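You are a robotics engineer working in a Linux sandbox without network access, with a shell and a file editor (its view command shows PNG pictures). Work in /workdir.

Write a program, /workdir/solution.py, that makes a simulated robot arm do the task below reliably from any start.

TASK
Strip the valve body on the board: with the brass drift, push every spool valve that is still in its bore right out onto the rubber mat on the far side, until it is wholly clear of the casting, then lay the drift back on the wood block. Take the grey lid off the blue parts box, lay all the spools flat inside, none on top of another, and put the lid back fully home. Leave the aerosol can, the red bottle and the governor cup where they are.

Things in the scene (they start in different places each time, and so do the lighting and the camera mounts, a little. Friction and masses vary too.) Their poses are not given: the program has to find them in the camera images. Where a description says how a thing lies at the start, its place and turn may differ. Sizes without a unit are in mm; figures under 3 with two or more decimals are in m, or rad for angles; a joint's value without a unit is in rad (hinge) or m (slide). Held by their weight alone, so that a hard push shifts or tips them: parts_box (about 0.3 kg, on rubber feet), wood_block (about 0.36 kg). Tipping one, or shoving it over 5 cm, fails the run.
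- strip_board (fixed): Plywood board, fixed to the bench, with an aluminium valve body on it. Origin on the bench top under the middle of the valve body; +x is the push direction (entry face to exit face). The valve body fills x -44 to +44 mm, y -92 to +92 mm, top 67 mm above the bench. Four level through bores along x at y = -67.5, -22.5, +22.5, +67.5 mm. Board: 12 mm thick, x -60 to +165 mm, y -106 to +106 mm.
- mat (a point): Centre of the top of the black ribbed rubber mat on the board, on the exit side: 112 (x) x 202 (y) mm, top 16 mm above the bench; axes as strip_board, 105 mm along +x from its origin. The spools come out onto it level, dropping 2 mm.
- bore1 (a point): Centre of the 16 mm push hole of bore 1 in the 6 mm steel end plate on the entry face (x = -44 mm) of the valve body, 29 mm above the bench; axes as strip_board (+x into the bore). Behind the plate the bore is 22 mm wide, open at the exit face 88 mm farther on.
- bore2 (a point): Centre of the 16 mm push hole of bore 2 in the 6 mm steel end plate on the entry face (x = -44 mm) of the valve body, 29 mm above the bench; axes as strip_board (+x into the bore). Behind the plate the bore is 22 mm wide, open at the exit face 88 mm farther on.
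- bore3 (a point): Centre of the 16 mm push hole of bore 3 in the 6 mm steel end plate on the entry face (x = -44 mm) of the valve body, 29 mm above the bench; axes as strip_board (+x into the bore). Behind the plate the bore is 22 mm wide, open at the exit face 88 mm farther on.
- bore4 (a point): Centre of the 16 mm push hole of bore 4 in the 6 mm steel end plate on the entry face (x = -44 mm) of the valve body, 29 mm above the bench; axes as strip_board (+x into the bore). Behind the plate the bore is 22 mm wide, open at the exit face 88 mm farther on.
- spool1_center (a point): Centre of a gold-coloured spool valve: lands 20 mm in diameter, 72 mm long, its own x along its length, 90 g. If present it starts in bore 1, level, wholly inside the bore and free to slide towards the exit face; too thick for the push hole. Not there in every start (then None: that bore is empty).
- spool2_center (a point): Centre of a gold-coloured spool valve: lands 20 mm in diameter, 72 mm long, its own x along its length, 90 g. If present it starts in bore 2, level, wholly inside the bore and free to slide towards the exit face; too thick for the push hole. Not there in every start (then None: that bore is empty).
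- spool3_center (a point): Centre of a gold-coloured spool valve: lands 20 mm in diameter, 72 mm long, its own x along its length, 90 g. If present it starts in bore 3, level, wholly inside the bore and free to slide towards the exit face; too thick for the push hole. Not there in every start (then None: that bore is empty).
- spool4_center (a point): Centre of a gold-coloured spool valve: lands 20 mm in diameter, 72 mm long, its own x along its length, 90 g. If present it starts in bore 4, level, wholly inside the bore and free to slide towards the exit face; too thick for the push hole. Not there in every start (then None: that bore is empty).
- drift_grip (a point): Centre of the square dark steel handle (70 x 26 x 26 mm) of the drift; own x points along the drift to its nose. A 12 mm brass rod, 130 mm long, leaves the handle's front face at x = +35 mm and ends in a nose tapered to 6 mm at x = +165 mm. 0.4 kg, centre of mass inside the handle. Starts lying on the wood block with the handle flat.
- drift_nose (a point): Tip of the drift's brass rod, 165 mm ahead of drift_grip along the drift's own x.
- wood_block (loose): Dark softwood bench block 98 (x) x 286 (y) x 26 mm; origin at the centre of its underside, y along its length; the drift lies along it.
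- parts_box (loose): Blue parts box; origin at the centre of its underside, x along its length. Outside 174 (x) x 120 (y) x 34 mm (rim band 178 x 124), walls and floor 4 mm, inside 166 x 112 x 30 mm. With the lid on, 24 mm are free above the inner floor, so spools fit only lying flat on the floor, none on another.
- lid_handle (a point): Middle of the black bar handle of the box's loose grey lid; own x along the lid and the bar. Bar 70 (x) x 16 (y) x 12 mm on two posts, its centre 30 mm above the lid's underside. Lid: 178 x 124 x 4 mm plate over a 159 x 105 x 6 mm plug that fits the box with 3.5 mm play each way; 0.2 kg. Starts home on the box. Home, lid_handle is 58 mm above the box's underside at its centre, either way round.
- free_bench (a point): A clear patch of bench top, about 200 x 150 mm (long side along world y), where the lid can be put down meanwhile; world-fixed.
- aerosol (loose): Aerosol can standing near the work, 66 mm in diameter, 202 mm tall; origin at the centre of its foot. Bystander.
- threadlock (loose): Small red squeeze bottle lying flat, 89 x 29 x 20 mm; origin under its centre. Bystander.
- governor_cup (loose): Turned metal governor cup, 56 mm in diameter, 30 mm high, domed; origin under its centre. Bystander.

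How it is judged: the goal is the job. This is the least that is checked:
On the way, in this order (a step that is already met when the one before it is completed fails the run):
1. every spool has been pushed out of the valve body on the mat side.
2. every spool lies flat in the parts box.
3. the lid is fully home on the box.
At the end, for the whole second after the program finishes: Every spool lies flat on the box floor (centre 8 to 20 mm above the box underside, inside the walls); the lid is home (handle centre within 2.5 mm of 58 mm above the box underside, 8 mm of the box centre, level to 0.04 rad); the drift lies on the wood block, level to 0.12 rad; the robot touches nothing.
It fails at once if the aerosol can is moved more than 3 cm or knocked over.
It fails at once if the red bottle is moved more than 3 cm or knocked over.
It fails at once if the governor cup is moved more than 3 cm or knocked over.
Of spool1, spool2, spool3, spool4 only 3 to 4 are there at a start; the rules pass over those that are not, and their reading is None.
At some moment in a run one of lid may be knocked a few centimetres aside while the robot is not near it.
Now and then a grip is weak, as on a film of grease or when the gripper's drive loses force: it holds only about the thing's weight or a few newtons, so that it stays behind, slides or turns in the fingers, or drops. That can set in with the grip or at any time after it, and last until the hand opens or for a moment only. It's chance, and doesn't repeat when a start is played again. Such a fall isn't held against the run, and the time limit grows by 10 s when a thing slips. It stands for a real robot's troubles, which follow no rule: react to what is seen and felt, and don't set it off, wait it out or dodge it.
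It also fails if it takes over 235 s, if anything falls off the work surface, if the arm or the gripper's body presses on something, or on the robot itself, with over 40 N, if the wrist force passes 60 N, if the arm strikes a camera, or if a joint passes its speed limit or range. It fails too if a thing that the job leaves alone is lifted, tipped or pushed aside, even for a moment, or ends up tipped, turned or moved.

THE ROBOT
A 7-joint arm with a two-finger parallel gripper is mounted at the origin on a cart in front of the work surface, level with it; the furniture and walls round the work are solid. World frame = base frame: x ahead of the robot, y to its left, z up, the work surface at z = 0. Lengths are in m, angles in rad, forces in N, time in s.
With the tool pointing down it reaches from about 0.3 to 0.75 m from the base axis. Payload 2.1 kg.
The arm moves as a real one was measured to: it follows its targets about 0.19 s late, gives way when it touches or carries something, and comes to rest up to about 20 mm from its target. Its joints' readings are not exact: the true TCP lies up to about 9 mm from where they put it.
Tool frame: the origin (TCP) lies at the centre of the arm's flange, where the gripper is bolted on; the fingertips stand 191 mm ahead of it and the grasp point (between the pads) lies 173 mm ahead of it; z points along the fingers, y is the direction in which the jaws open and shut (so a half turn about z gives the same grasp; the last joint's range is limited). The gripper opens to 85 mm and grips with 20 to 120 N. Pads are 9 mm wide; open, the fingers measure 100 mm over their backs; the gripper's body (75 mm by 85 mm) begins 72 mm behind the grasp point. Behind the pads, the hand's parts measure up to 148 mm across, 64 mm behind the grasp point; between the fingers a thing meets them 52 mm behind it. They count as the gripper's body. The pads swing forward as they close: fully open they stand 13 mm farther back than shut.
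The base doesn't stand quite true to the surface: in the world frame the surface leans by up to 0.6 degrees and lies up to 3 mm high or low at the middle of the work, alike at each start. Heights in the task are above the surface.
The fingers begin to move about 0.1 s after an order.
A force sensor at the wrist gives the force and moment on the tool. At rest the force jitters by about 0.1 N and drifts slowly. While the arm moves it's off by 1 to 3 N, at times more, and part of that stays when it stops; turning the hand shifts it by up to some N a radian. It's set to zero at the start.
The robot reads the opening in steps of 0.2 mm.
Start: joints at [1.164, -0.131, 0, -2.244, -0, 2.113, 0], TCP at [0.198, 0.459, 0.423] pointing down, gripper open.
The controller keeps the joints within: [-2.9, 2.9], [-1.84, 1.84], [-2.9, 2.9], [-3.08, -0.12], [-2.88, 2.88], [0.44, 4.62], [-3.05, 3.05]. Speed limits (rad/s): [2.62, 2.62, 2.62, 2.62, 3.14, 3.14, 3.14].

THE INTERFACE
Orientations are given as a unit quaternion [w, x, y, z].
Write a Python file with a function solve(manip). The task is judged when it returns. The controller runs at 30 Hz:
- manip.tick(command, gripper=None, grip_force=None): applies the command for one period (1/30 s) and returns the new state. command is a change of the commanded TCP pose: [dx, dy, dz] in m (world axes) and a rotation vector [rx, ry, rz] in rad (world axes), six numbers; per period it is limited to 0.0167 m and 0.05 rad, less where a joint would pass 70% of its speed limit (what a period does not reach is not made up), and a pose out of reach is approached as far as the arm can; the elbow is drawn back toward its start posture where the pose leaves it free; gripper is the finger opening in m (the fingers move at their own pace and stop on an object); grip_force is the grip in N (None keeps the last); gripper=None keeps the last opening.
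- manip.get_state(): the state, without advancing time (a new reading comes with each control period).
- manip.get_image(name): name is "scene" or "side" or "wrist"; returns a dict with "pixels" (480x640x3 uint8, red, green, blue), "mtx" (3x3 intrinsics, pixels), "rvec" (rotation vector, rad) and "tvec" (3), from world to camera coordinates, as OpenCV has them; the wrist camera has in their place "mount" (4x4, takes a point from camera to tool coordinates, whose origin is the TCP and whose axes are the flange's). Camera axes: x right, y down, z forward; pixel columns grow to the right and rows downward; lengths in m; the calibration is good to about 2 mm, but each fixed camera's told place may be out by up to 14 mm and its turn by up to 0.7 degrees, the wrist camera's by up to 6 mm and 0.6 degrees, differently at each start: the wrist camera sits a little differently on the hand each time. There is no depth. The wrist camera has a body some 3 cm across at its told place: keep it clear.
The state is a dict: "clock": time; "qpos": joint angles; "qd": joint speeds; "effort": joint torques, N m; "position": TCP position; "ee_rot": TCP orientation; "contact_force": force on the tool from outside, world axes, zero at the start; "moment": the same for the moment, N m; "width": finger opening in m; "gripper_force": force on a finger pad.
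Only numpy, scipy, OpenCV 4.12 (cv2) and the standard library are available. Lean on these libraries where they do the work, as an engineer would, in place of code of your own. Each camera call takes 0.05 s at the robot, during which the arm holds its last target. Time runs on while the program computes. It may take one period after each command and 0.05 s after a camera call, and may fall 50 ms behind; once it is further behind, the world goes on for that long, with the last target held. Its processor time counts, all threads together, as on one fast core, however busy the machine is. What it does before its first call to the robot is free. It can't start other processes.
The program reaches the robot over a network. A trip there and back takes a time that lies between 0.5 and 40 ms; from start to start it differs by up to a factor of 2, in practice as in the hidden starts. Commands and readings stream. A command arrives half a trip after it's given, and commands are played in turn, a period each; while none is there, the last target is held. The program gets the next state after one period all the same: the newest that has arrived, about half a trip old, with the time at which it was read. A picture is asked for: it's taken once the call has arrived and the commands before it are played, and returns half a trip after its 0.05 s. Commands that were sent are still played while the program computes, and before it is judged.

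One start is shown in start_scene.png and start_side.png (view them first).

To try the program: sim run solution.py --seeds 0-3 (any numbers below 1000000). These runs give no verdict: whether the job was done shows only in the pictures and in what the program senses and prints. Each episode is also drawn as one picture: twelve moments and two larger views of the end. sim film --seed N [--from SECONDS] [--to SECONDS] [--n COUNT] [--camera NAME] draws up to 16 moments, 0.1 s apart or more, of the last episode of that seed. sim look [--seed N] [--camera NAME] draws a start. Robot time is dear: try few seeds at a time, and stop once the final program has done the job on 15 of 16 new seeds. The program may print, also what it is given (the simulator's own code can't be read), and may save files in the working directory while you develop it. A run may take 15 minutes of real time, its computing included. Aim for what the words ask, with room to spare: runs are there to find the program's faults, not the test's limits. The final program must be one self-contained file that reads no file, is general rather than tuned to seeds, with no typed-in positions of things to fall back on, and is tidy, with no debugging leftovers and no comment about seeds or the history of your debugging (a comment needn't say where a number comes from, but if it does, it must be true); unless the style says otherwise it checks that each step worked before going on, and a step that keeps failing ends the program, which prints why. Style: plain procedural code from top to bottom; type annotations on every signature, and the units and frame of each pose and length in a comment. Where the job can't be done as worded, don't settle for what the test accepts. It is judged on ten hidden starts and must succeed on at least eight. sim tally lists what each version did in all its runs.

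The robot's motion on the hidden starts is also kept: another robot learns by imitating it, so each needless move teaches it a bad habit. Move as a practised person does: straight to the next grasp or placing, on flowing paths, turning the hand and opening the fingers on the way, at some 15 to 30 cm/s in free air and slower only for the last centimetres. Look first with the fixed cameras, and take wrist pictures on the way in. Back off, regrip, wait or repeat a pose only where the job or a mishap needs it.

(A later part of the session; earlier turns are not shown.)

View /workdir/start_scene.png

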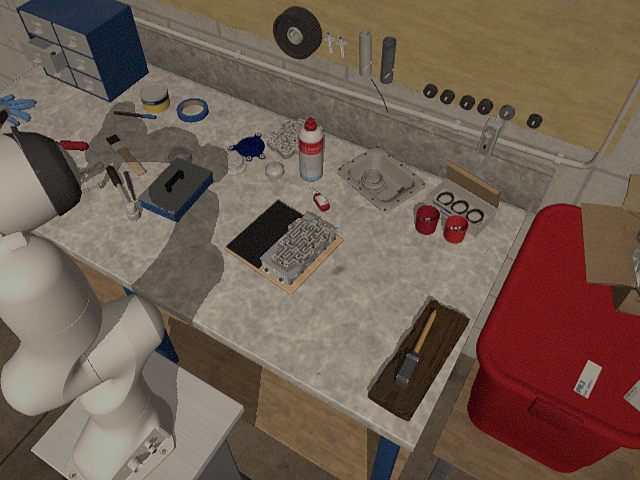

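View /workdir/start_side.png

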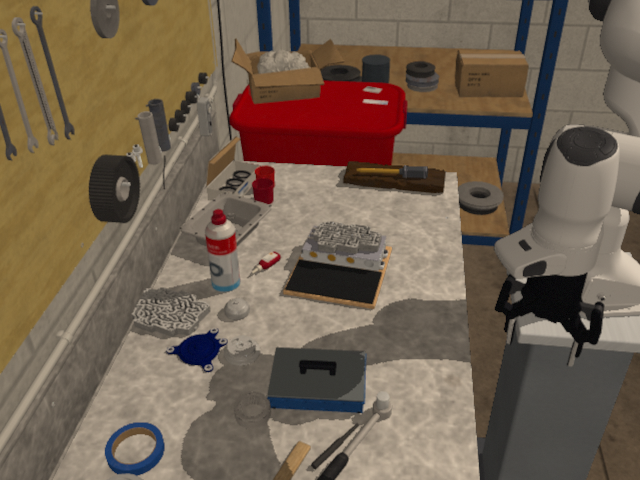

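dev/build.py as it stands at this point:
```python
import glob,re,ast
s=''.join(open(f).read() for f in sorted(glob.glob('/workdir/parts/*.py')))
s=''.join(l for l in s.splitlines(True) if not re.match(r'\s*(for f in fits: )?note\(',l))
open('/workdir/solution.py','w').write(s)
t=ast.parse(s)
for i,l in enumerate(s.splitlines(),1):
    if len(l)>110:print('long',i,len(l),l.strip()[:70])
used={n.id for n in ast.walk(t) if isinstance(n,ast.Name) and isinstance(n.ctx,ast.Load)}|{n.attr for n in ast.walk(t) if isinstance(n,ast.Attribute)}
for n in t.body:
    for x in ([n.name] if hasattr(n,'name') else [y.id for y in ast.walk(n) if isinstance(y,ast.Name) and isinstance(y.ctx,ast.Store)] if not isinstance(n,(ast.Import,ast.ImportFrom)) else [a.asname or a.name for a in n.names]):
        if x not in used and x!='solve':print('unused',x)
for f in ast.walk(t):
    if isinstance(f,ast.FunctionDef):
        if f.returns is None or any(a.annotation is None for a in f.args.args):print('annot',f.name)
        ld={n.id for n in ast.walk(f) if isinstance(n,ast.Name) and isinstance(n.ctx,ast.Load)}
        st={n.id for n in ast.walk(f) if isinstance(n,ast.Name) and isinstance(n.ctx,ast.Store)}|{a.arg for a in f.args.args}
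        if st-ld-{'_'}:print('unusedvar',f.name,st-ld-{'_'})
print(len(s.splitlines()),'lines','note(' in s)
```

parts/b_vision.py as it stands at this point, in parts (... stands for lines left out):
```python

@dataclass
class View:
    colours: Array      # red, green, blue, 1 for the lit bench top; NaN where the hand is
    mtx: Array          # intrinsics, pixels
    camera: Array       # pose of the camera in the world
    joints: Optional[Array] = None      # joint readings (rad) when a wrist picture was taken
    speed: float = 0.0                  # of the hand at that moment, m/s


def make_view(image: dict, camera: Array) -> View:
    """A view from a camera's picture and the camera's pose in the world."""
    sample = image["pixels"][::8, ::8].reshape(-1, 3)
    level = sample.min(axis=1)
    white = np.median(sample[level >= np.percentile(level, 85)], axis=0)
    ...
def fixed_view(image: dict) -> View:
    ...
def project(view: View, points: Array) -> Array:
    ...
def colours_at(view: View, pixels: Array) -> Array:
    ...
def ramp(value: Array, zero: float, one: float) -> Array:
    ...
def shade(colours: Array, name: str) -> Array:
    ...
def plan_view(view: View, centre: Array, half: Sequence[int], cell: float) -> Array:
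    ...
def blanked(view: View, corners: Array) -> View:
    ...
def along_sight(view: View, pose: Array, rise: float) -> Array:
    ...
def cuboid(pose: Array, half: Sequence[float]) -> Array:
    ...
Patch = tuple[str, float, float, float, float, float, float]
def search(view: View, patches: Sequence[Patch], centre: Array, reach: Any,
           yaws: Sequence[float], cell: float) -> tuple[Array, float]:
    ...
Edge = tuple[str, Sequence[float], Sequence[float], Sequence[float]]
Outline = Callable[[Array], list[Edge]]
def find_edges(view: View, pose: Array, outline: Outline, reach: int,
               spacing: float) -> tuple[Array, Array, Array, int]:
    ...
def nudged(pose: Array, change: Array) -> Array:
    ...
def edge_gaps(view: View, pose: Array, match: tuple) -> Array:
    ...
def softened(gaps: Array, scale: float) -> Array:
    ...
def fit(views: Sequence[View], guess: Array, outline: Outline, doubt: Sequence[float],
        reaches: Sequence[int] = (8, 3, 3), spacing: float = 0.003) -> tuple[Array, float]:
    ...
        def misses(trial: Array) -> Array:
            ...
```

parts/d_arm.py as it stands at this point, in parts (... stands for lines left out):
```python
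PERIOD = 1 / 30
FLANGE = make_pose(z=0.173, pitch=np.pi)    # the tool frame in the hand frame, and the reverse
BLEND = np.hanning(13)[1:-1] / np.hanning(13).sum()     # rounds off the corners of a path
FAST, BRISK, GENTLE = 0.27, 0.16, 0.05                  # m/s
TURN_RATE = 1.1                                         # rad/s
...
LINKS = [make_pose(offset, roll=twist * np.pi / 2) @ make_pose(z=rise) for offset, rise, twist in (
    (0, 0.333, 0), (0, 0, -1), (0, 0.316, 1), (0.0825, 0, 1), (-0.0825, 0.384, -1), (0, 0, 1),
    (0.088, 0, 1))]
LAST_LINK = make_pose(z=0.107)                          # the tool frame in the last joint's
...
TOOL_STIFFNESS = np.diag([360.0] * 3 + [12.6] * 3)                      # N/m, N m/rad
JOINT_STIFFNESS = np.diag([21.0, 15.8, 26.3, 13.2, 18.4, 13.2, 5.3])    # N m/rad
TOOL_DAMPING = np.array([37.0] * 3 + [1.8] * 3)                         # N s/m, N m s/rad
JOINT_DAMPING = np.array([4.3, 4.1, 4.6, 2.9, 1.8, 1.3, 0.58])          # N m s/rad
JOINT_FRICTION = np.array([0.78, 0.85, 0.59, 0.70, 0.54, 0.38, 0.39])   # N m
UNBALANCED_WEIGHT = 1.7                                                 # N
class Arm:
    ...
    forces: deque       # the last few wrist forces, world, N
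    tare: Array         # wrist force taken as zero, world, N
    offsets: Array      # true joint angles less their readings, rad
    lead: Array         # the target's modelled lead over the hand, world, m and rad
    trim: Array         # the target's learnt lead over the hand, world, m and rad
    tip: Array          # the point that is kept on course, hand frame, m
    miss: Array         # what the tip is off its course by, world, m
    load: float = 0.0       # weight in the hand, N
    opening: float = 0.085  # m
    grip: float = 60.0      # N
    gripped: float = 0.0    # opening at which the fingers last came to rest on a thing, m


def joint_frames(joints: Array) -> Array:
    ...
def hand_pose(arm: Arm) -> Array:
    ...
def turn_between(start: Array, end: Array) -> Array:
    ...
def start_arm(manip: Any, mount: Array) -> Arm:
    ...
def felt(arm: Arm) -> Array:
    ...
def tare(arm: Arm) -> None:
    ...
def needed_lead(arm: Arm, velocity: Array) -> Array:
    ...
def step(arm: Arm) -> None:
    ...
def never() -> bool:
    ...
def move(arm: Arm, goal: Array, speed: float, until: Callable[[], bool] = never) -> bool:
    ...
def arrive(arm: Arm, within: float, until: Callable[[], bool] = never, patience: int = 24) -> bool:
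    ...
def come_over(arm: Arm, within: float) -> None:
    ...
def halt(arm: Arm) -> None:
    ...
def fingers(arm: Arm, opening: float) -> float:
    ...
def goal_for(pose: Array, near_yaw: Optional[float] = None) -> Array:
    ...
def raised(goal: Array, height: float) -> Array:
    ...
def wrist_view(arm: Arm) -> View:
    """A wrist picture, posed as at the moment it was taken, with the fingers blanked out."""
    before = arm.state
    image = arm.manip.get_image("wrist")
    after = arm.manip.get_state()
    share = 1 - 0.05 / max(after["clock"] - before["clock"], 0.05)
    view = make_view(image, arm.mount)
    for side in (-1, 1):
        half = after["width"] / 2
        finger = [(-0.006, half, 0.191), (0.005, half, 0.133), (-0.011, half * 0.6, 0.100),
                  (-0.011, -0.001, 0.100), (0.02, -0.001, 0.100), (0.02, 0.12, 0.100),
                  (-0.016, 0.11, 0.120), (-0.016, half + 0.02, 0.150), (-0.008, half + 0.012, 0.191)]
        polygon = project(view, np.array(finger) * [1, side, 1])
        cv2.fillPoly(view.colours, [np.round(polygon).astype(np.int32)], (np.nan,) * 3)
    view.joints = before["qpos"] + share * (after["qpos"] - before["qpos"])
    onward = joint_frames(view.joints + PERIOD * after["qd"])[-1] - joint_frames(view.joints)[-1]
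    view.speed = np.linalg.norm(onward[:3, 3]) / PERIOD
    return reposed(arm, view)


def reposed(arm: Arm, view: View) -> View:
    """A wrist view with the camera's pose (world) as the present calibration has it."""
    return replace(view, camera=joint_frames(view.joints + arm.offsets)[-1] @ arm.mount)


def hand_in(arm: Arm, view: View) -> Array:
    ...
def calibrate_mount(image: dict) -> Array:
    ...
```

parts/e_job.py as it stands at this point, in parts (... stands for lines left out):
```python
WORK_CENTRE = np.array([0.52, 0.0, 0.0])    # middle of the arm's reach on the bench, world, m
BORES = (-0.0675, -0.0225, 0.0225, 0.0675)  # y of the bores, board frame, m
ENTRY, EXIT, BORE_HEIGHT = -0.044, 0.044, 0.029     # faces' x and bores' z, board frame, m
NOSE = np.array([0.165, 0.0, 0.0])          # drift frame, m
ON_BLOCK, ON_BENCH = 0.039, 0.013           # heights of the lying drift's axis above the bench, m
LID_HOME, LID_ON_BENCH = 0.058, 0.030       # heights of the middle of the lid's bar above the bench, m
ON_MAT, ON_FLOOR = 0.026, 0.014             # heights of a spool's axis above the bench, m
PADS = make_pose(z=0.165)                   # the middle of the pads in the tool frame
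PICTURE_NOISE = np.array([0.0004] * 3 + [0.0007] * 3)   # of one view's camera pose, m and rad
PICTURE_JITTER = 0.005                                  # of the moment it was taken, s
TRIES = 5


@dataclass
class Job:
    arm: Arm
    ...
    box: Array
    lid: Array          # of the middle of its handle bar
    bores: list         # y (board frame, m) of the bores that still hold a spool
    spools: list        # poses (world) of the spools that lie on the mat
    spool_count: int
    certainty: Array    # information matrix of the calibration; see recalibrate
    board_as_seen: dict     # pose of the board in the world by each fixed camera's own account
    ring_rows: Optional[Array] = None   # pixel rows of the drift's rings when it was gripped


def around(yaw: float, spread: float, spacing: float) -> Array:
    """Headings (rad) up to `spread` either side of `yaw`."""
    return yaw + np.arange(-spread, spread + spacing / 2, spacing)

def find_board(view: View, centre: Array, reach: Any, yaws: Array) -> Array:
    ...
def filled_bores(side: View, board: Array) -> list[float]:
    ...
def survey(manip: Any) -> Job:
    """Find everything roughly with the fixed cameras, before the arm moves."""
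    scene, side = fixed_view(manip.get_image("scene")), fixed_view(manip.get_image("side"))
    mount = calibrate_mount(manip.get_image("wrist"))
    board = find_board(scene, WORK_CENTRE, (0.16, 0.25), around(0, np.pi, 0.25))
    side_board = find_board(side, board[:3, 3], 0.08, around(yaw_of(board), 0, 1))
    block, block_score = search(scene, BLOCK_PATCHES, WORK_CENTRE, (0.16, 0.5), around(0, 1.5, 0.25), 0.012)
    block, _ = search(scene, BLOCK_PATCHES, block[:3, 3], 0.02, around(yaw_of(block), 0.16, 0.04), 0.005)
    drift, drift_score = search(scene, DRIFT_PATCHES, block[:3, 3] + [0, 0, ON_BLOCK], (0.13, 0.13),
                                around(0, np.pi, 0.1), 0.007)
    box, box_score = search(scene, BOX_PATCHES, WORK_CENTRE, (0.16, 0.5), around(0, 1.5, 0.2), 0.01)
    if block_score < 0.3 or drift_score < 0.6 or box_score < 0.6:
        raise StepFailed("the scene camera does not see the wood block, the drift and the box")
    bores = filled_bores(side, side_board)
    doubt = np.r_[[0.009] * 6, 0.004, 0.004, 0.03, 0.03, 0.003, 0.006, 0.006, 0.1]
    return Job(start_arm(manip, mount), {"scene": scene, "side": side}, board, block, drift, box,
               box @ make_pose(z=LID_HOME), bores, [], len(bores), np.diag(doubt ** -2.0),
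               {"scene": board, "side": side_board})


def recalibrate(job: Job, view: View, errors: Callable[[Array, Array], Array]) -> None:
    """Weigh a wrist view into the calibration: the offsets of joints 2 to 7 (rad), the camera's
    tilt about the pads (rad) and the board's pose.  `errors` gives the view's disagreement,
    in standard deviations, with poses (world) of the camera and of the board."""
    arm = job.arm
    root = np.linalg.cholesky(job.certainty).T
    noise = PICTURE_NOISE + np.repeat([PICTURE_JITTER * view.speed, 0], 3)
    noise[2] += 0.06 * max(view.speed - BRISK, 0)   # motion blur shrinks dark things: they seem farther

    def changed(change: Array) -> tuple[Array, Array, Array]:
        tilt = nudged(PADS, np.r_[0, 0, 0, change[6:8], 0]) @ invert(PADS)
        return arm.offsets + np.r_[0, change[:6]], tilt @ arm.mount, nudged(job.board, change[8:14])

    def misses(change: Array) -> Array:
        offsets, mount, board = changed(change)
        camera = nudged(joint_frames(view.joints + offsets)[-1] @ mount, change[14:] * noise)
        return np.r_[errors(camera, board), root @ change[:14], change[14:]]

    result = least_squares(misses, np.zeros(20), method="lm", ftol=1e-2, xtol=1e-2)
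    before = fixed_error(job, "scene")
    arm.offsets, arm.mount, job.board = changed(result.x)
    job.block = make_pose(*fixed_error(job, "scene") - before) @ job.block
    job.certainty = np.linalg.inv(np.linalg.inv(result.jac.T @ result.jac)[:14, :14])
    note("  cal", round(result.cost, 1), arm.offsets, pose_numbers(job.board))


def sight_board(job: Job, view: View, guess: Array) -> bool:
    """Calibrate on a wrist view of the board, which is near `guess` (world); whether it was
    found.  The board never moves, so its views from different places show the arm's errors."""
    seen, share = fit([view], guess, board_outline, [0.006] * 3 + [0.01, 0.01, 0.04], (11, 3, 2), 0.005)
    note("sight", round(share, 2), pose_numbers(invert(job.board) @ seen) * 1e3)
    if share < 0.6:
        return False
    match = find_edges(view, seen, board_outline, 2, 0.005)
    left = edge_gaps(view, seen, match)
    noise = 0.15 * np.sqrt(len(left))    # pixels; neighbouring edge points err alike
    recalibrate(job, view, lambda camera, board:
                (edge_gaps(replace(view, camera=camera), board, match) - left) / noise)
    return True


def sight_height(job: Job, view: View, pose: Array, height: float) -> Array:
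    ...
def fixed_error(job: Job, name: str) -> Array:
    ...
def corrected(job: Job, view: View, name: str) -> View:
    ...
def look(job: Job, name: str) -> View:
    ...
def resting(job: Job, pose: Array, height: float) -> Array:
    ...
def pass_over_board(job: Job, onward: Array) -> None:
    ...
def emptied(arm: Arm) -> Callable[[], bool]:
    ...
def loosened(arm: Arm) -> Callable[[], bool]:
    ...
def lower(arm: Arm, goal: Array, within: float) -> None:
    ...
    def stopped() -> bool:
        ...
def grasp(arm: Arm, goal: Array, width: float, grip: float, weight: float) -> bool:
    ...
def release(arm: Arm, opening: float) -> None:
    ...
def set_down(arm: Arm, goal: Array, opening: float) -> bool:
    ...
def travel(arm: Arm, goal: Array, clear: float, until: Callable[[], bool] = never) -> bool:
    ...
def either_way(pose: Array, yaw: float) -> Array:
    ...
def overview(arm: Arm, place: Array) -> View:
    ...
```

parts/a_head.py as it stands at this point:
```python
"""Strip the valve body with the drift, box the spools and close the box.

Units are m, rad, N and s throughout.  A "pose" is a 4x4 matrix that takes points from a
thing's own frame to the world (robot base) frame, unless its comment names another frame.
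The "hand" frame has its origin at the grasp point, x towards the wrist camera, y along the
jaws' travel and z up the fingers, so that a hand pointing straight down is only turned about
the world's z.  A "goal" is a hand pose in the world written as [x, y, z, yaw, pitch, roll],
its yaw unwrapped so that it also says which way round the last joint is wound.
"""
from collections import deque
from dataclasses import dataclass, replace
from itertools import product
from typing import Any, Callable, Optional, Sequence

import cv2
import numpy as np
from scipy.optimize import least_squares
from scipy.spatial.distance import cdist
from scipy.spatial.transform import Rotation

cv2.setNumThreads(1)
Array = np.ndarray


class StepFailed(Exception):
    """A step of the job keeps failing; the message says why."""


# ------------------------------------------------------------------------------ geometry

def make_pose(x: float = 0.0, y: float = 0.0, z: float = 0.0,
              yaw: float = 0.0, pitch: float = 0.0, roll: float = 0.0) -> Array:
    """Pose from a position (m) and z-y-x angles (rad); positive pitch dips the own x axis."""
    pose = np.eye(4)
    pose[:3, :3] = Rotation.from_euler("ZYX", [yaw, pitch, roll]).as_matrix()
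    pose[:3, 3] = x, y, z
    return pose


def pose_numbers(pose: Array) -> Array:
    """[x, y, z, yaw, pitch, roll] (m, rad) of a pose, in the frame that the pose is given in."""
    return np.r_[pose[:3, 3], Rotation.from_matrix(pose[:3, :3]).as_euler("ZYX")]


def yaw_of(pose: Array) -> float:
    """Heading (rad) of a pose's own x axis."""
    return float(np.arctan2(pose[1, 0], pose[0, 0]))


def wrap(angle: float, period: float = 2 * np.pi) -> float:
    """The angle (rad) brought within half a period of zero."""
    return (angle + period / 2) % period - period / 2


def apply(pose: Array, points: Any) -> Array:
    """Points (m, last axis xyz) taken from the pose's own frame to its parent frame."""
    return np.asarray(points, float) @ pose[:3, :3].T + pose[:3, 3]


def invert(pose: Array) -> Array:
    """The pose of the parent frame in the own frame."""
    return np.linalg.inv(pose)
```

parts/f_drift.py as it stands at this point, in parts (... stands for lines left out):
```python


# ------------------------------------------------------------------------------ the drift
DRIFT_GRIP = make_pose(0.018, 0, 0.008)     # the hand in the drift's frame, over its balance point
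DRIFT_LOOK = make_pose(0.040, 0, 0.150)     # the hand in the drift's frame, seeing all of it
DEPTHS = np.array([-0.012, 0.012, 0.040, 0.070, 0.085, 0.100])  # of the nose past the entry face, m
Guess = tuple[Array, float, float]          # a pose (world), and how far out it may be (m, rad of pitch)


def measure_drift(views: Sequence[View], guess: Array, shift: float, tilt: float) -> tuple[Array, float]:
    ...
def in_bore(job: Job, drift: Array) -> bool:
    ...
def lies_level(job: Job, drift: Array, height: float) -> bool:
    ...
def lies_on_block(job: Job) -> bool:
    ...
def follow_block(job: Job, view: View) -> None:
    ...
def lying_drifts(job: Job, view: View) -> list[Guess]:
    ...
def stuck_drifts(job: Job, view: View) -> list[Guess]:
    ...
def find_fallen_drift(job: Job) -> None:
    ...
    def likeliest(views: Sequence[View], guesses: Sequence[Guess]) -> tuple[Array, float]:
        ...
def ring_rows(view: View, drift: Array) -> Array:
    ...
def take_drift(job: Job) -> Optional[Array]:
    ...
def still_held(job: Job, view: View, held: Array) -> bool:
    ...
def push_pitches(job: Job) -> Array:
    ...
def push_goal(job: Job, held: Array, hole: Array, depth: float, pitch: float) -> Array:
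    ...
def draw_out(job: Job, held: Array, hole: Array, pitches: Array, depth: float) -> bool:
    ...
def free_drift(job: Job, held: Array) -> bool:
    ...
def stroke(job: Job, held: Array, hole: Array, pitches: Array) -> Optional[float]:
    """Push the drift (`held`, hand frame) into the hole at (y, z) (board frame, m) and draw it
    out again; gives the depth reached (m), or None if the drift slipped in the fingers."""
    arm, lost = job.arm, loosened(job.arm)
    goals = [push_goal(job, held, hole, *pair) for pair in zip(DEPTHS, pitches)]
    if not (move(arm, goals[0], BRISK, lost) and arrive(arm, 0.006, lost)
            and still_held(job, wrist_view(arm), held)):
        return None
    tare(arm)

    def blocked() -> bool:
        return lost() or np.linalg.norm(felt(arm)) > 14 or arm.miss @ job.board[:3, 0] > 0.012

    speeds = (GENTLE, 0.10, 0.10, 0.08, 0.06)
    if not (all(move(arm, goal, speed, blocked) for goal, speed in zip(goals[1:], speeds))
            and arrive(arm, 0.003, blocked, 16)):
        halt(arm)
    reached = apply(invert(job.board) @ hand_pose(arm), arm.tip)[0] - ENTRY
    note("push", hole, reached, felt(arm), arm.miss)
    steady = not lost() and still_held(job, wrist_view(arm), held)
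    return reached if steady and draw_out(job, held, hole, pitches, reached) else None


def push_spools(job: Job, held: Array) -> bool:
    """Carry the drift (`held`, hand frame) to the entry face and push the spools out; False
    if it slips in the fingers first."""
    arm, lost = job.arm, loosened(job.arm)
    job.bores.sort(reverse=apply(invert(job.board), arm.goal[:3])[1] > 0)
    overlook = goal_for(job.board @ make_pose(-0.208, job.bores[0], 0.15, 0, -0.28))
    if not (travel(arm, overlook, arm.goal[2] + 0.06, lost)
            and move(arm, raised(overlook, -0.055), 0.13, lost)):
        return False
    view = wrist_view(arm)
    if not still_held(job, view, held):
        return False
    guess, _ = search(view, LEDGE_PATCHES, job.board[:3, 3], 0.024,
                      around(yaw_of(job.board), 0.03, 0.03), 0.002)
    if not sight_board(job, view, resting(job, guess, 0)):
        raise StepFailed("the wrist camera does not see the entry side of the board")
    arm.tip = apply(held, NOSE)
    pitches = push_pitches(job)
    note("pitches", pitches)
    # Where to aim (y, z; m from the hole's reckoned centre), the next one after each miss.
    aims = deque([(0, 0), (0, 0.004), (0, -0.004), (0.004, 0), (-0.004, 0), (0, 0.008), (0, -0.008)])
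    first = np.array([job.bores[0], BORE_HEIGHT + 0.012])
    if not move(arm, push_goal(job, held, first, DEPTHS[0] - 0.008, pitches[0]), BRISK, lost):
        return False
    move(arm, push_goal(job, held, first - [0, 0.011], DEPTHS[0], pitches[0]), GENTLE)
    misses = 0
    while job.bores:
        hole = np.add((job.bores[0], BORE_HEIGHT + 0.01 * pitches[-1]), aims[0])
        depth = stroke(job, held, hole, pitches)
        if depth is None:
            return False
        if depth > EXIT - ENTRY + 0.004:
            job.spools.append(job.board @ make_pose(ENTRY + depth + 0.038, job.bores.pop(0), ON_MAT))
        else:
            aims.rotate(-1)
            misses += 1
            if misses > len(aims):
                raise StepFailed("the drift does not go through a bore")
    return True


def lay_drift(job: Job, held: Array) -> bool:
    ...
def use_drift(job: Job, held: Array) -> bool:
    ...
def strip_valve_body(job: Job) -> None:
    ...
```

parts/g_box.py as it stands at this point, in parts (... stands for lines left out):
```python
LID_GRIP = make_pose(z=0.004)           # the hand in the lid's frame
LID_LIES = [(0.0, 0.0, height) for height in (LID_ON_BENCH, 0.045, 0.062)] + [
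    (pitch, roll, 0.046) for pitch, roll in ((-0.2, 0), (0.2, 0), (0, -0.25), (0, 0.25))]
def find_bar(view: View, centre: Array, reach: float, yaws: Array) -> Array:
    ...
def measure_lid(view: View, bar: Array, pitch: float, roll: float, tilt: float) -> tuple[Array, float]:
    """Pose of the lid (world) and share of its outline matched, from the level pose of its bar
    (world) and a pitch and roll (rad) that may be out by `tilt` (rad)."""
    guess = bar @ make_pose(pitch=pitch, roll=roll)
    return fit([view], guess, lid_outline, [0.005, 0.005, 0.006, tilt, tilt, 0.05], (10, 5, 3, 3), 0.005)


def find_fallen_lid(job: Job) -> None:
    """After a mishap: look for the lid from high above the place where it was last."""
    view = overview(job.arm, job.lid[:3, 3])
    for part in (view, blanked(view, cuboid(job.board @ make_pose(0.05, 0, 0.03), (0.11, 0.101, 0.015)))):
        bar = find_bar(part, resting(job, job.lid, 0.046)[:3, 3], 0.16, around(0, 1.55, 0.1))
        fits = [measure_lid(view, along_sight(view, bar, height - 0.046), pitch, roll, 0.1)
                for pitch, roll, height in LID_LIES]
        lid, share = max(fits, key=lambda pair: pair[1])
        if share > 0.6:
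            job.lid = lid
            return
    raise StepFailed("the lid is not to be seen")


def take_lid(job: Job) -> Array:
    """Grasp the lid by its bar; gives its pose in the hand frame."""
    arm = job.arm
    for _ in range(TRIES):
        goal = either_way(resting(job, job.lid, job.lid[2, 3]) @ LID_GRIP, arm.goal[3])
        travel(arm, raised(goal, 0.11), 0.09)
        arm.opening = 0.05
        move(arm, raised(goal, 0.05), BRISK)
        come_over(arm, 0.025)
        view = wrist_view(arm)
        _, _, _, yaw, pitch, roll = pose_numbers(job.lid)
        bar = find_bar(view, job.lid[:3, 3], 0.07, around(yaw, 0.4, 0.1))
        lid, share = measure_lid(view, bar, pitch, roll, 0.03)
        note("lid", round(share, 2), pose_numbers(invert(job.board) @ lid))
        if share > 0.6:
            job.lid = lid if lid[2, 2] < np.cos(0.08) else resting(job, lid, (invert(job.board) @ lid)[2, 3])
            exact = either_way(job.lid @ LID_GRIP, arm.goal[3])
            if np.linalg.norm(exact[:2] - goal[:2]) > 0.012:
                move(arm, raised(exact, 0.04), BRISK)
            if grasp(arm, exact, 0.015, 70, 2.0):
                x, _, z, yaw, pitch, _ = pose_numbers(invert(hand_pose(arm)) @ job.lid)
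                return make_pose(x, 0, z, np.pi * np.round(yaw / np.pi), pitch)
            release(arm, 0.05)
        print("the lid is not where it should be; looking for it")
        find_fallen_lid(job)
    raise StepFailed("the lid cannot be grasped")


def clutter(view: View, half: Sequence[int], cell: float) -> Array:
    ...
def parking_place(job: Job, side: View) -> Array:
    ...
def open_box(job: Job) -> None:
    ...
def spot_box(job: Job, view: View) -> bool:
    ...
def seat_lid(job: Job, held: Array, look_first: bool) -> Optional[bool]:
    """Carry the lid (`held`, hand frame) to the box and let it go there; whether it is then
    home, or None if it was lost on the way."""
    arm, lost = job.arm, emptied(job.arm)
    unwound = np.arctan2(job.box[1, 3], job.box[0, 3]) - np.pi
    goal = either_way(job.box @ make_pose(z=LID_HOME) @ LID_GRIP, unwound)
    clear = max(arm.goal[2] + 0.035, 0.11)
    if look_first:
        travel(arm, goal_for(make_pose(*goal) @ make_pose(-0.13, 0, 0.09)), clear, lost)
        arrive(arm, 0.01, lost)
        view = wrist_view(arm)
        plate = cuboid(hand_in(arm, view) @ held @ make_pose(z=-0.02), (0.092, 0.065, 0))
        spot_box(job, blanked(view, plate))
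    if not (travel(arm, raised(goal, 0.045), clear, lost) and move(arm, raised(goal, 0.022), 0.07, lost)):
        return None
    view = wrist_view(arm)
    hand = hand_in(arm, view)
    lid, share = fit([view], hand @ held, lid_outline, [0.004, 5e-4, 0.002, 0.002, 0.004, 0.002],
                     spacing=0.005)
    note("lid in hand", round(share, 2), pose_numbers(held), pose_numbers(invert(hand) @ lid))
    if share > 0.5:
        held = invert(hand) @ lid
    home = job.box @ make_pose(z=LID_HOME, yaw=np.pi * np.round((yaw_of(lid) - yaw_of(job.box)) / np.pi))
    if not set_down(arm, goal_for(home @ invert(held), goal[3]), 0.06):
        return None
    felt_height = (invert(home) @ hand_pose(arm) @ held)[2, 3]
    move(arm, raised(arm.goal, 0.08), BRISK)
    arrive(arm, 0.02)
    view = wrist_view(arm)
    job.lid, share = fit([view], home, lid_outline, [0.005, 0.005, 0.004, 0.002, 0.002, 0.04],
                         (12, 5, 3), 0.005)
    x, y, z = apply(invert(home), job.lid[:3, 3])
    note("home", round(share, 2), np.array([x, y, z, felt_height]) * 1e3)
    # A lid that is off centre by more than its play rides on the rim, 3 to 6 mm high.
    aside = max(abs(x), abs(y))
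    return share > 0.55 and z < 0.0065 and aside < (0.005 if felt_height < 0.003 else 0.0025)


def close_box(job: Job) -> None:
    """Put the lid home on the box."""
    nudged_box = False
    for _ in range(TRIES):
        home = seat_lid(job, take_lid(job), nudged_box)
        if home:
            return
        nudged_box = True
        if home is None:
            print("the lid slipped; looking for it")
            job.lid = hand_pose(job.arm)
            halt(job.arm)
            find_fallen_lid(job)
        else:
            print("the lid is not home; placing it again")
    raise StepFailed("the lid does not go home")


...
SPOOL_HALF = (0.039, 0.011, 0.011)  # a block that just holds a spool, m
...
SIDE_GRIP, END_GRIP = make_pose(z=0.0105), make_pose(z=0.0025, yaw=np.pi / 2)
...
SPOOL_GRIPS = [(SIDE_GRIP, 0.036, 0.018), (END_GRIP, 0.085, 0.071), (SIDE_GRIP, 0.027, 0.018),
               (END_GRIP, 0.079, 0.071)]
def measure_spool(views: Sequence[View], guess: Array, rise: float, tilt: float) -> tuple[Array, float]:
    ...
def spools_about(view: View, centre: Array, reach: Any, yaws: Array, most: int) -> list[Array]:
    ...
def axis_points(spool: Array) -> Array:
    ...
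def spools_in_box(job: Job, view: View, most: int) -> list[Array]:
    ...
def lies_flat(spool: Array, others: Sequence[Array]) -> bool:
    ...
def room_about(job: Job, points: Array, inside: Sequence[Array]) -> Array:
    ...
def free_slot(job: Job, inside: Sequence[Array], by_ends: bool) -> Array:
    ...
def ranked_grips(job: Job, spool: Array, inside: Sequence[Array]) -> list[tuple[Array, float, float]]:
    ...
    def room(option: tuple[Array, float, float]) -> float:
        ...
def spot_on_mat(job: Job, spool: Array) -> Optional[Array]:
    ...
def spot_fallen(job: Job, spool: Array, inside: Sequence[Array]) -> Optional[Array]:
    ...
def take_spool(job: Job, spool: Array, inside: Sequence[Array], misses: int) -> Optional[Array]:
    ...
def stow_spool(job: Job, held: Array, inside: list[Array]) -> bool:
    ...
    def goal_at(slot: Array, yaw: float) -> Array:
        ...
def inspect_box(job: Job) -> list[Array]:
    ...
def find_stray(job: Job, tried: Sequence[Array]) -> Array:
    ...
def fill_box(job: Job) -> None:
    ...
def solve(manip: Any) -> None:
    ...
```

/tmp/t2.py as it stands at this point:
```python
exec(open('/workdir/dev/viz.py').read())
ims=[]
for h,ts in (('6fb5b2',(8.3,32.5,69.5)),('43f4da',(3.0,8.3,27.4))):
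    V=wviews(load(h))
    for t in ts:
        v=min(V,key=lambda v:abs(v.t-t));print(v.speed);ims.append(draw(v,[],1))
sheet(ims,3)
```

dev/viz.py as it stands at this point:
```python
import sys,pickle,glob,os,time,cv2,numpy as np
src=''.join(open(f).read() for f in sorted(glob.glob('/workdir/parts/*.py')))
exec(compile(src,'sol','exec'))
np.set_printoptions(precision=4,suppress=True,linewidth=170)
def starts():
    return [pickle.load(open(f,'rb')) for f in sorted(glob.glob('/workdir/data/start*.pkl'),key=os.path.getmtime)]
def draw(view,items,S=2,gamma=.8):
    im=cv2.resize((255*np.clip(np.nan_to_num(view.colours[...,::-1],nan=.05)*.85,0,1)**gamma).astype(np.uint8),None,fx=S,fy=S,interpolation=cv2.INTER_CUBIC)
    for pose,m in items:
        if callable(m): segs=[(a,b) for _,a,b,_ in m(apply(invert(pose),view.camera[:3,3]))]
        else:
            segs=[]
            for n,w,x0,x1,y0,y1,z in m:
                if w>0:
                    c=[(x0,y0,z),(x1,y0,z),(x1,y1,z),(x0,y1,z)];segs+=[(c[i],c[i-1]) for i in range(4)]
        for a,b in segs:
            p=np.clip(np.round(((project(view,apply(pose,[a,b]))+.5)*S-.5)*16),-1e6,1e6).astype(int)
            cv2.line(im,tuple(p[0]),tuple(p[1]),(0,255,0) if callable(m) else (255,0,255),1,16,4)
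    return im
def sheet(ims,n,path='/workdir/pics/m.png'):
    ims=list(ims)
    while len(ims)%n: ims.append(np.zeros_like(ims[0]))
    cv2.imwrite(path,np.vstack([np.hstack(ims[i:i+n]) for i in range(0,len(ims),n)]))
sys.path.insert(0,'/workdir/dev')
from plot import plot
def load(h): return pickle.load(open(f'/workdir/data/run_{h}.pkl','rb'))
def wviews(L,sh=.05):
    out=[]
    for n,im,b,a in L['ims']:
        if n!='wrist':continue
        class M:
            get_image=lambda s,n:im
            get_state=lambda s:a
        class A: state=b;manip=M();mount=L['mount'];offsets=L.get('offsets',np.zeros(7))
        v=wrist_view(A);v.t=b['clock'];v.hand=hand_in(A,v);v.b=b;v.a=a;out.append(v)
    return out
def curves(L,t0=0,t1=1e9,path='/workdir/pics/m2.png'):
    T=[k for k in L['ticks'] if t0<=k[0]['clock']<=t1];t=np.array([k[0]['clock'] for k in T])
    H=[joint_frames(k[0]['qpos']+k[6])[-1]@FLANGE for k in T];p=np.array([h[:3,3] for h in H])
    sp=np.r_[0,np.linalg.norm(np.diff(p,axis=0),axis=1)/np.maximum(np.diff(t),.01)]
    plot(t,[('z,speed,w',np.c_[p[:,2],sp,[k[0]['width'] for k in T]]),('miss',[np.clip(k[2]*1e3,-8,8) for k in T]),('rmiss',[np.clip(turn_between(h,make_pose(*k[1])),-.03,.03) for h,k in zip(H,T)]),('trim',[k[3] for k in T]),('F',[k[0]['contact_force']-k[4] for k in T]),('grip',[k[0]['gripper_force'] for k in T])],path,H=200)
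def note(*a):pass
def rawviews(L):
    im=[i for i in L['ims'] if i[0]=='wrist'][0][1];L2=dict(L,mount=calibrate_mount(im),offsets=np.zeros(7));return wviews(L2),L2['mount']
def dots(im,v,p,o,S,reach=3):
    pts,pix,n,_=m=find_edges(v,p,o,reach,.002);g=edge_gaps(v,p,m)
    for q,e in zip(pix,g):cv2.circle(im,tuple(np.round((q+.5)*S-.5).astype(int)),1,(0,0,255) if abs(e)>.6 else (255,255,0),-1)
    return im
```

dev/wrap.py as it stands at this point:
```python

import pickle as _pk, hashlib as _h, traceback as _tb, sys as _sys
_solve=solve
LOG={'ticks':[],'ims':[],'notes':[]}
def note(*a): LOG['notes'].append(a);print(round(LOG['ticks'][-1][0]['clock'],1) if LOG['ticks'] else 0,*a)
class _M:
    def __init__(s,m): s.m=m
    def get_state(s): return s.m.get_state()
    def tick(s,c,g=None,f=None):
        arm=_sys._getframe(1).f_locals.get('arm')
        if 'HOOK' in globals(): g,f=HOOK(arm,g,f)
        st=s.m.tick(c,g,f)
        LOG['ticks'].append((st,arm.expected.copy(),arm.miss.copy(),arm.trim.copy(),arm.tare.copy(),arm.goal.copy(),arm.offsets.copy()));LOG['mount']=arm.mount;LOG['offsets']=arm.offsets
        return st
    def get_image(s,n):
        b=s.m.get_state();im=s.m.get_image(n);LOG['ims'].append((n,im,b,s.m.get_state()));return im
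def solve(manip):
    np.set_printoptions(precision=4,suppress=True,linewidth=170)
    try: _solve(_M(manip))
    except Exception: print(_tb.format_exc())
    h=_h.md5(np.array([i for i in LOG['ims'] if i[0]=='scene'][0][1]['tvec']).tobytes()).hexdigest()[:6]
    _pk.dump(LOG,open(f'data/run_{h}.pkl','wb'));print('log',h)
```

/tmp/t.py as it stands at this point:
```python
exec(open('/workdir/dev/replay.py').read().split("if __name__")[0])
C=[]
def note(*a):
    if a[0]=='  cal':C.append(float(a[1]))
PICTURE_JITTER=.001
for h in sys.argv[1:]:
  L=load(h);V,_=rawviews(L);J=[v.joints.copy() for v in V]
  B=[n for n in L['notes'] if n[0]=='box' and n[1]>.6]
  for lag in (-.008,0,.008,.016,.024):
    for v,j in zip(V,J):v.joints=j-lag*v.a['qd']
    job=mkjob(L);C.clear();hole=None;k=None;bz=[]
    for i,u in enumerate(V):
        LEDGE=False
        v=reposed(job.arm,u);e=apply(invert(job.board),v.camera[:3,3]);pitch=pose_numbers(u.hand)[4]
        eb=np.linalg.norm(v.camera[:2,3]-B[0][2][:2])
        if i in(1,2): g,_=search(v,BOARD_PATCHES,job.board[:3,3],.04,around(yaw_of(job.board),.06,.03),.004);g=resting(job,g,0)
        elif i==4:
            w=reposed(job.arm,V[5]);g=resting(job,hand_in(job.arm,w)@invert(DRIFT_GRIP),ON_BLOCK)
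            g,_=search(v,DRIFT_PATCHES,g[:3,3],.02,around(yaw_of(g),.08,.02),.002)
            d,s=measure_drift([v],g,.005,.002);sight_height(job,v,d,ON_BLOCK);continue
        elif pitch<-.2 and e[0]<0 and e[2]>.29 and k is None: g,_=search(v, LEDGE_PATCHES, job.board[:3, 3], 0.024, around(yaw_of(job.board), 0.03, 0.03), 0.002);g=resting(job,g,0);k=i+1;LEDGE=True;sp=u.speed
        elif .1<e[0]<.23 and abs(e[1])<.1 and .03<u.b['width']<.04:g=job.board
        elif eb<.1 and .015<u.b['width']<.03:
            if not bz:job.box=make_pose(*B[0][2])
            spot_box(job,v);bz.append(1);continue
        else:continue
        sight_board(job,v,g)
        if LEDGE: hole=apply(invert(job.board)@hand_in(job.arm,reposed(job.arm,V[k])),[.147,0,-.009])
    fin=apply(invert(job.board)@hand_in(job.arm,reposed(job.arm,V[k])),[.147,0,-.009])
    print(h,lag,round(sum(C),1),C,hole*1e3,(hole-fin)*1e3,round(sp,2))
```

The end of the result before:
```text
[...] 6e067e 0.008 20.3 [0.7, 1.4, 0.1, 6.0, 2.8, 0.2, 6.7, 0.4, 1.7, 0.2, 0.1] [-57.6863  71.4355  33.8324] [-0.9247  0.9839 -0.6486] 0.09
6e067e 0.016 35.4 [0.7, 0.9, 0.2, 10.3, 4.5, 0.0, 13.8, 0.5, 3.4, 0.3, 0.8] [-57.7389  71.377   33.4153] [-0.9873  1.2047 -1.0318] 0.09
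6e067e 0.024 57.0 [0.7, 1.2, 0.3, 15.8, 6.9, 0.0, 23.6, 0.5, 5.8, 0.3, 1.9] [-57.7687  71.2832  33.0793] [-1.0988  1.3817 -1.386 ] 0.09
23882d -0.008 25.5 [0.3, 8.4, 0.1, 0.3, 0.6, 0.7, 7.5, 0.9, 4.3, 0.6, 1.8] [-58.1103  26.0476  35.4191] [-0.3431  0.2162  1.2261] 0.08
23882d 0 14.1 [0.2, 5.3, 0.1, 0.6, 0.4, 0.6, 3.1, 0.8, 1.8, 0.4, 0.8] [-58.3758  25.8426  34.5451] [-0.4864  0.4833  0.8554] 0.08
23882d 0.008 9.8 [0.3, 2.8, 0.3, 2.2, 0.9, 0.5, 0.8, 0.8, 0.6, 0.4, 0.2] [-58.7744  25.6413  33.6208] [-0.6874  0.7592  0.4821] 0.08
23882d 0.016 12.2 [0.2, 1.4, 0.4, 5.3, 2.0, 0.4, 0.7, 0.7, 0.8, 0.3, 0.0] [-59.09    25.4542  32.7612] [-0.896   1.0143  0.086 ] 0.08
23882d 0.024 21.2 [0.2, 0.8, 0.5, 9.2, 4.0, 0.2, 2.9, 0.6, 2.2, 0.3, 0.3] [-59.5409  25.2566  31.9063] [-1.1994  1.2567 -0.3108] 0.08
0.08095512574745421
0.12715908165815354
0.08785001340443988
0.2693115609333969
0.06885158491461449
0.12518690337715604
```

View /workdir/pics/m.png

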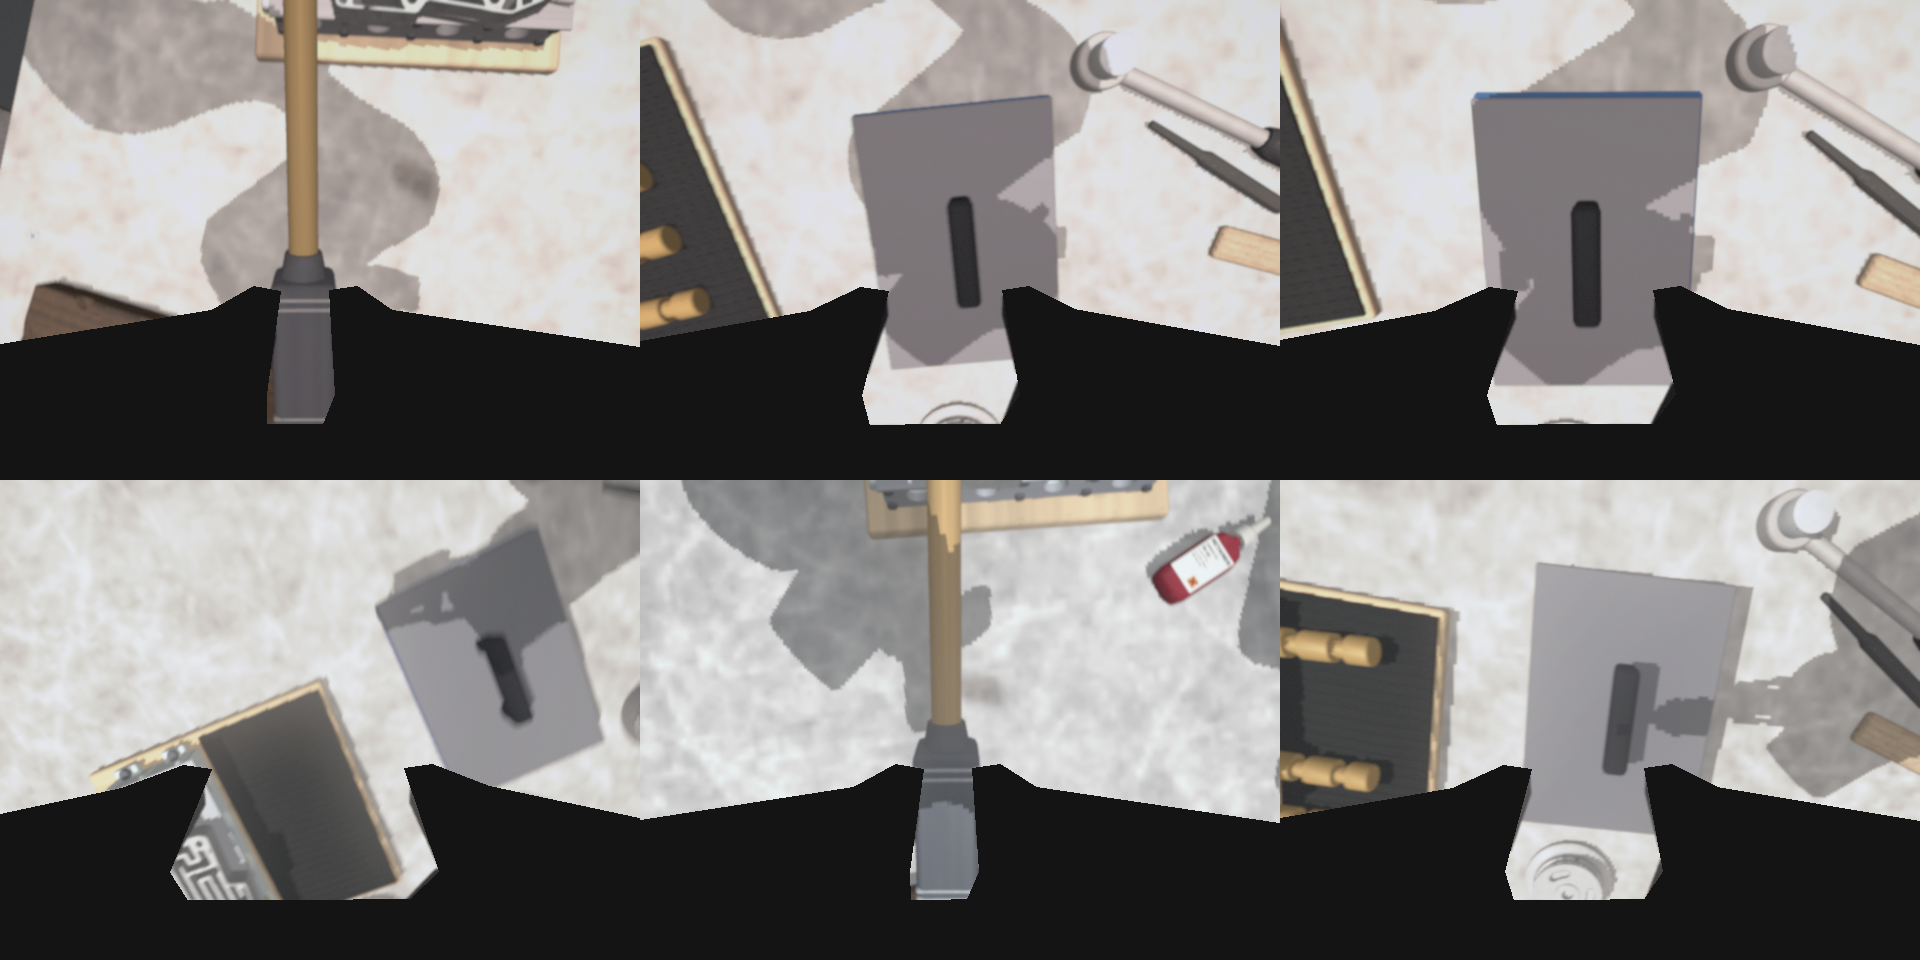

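```bash
cd /workdir; export OPENBLAS_NUM_THREADS=1; python3 - <<'E'
exec(open('dev/ed.py').read())
ed('b_vision.py',"    speed: float = 0.0                  # of the hand at that moment, m/s\n","    rates: Optional[Array] = None       # joint speeds at that moment, rad/s\n")
ed('d_arm.py',('    onward = joint_frames','    return reposed(arm, view)'),'    view.rates = after["qd"]\n',
'joint_frames(view.joints + arm.offsets)[-1] @ arm.mount)','camera_pose(view, arm.offsets, arm.lag, arm.mount))',
'def reposed(','''def camera_pose(view: View, offsets: Array, lag: float, mount: Array) -> Array:
    """Pose (world) of the wrist camera for a view, under a calibration as in Arm."""
    return joint_frames(view.joints + offsets - lag * view.rates)[-1] @ mount


def reposed(''',
"    load: float = 0.0 ","    lag: float = 0.006      # how long before a wrist picture is read it is exposed, s\n    load: float = 0.0 ")
ed('e_job.py',('def recalibrate','def sight_board'),'''def recalibrate(job: Job, view: View, errors: Callable[[Array, Array], Array]) -> None:
    """Weigh a wrist view into the calibration: the offsets of joints 2 to 7 (rad), the camera's
    tilt about the pads (rad), the board's pose and the pictures' lag (s).  `errors` gives the
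    view's disagreement, in standard deviations, with poses (world) of the camera and the board."""
    arm = job.arm
    root = np.linalg.cholesky(job.certainty).T
    onward = camera_pose(view, arm.offsets, arm.lag - PERIOD, arm.mount)
    speed = np.linalg.norm(onward[:3, 3] - view.camera[:3, 3]) / PERIOD
    noise = PICTURE_NOISE + np.repeat([PICTURE_JITTER * speed, 0], 3)
    noise[2] += 0.06 * max(speed - BRISK, 0)    # motion blur shrinks dark things: they seem farther

    def changed(change: Array) -> tuple[Array, float, Array, Array]:
        tilt = nudged(PADS, np.r_[0, 0, 0, change[6:8], 0]) @ invert(PADS)
        return (arm.offsets + np.r_[0, change[:6]], arm.lag + change[14], tilt @ arm.mount,
                nudged(job.board, change[8:14]))

    def misses(change: Array) -> Array:
        offsets, lag, mount, board = changed(change)
        camera = nudged(camera_pose(view, offsets, lag, mount), change[15:] * noise)
        return np.r_[errors(camera, board), root @ change[:15], change[15:]]

    result = least_squares(misses, np.zeros(21), method="lm", ftol=1e-2, xtol=1e-2)
    before = fixed_error(job, "scene")
    arm.offsets, arm.lag, arm.mount, job.board = changed(result.x)
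    job.block = make_pose(*fixed_error(job, "scene") - before) @ job.block
    job.certainty = np.linalg.inv(np.linalg.inv(result.jac.T @ result.jac)[:15, :15])
    note("  cal", round(result.cost, 1), arm.offsets, pose_numbers(job.board), round(arm.lag, 4))


''','0.006, 0.006, 0.1]','0.006, 0.006, 0.1, 0.008]','PICTURE_JITTER = 0.005','PICTURE_JITTER = 0.002',
'''    doubt = np.r_[''','''    # How far each part of the calibration may be out at first; see recalibrate.
    doubt = np.r_[''',
"    ring_rows: Opt","    aim: Array = field(default_factory=lambda: np.zeros(2))     # learnt (y, z) of the holes, board frame, m\n    ring_rows: Opt")
ed('e_job.py',"# learnt (y, z) of the holes, board frame, m","# felt error of the holes' y and z, m")
ed('a_head.py','dataclass, replace','dataclass, field, replace')
ed('f_drift.py','DRIFT_GRIP = make_pose(0.018, 0, 0.008)     # the hand in the drift\'s frame, over its balance point','DRIFT_GRIP = make_pose(0.015, 0, 0.008)     # the hand in the drift\'s frame, near its balance point',
'''    steady = not lost()''','''    if reached > DEPTHS[2]:
        sideways = felt(arm) @ job.board[:3, 1:3]
        job.aim += 0.0006 * (np.clip(sideways, -5, 5) - np.clip(sideways, -1, 1))
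    steady = not lost()''',
'hole = np.add((job.bores[0], BORE_HEIGHT + 0.01 * pitches[-1]), aims[0])','hole = job.aim + aims[0] + (job.bores[0], BORE_HEIGHT + 0.001)',
'arrive(arm, 0.006, lost)','arrive(arm, 0.005, lost)')
ed('g_box.py','''            job.lid = lid if lid[2, 2] < np.cos(0.08) else resting(job, lid, (invert(job.board) @ lid)[2, 3])
''','''            job.lid = settled(job, view, lid)
''','def find_fallen_lid','''def settled(job: Job, view: View, lid: Array) -> Array:
    """The lid's pose (world) from a view, made exact if it is about flat on the bench or the box."""
    height = (invert(job.board) @ lid)[2, 3]
    for rest in (LID_ON_BENCH, LID_HOME + 0.001):
        if lid[2, 2] > np.cos(0.08) and abs(height - rest) < 0.008:
            return resting(job, along_sight(view, lid, rest - height), rest)
    return lid


def find_fallen_lid''',
('    # A lid that is off centre','def close_box'),'''    # A lid that is off centre by more than its play rides on the rim, 3 to 6 mm high.  On the
    # box it looks about 2 mm higher than it is.
    return share > 0.55 and max(abs(x), abs(y)) < 0.005 and (z - 0.002 + felt_height) / 2 < 0.003


''')
s=open('dev/viz.py').read().replace("offsets=L.get('offsets',np.zeros(7))","offsets=L.get('offsets',np.zeros(7));lag=L.get('lag',.006)").replace("offsets=np.zeros(7));return","offsets=np.zeros(7),lag=.006);return");open('dev/viz.py','w').write(s)
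s=open('dev/wrap.py').read().replace("LOG['mount']=arm.mount","LOG['mount']=arm.mount;LOG['lag']=arm.lag");open('dev/wrap.py','w').write(s)
s=open('/tmp/t.py').read().replace("PICTURE_JITTER=.001\n","").replace("(-.008,0,.008,.016,.024)","(0,)").replace("sp=u.speed","sp=job.arm.lag").replace("(hole-fin)*1e3,round(sp,2)","(hole-fin)*1e3,round(l1,4),round(job.arm.lag,4)").replace("if LEDGE: hole=","if LEDGE: l1=job.arm.lag;hole=");open('/tmp/t.py','w').write(s)
E
python3 /tmp/t.py 6fb5b2 43f4da b31fb2 cd2bca 6e067e 23882d 8f37d5 b1feb7; python3 dev/build.py
```

```text
6fb5b2 0 12.7 [0.5, 2.8, 2.1, 1.2, 1.4, 1.8, 1.2, 1.6, 0.1] [-58.9259  68.6851  33.1515] [-0.1855 -0.378   0.8899] 0.0104 0.0116
43f4da 0 8.3 [0.3, 0.0, 4.3, 0.5, 0.9, 0.4, 0.4, 1.4, 0.1, 0.0] [-66.659   70.0476  24.6681] [-0.2752  0.7724  0.0892] 0.0194 0.0185
b31fb2 0 14.5 [0.5, 3.6, 0.6, 2.5, 0.5, 0.6, 0.5, 0.5, 2.2, 0.5, 1.7, 0.2, 0.2, 0.4, 0.0] [-54.8292  69.6639  34.4882] [-0.1363  1.1745  0.5496] 0.0103 0.0152
cd2bca 0 7.5 [0.6, 1.3, 0.1, 2.8, 0.9, 0.0, 0.3, 0.1, 0.4, 0.1, 0.8, 0.0, 0.1] [-58.1824  70.7777  33.0097] [-0.3547  0.6242 -0.6978] 0.0022 0.0013
6e067e 0 9.9 [0.7, 1.2, 0.1, 3.7, 1.6, 0.5, 0.8, 0.2, 0.8, 0.2, 0.1] [-57.6447  71.3408  34.4194] [-0.9126  0.3946 -0.0759] -0.0004 -0.0041
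23882d 0 8.7 [0.3, 1.7, 0.3, 2.4, 0.8, 0.5, 0.9, 0.8, 0.5, 0.4, 0.1] [-58.6937  25.6119  33.7218] [-0.6971  0.7808  0.6755] 0.0069 0.0088
8f37d5 0 8.6 [0.4, 4.0, 0.0, 3.0, 0.9, 0.0, 0.1, 0.0, 0.1, 0.0, 0.1] [-56.0669  22.3865  36.1595] [-0.0017 -0.2979  0.2033] -0.0002 -0.0017
b1feb7 0 11.3 [0.6, 4.7, 0.1, 1.7, 1.0, 0.2, 0.8, 0.2, 0.8, 0.1, 1.0, 0.1, 0.0] [-61.147  -65.2619  34.5787] [-0.4358  0.2544  0.1878] 0.0029 0.0038
unusedvar pad_outline {'_eye'}
unusedvar ring_outline {'_eye'}
1775 lines False
```

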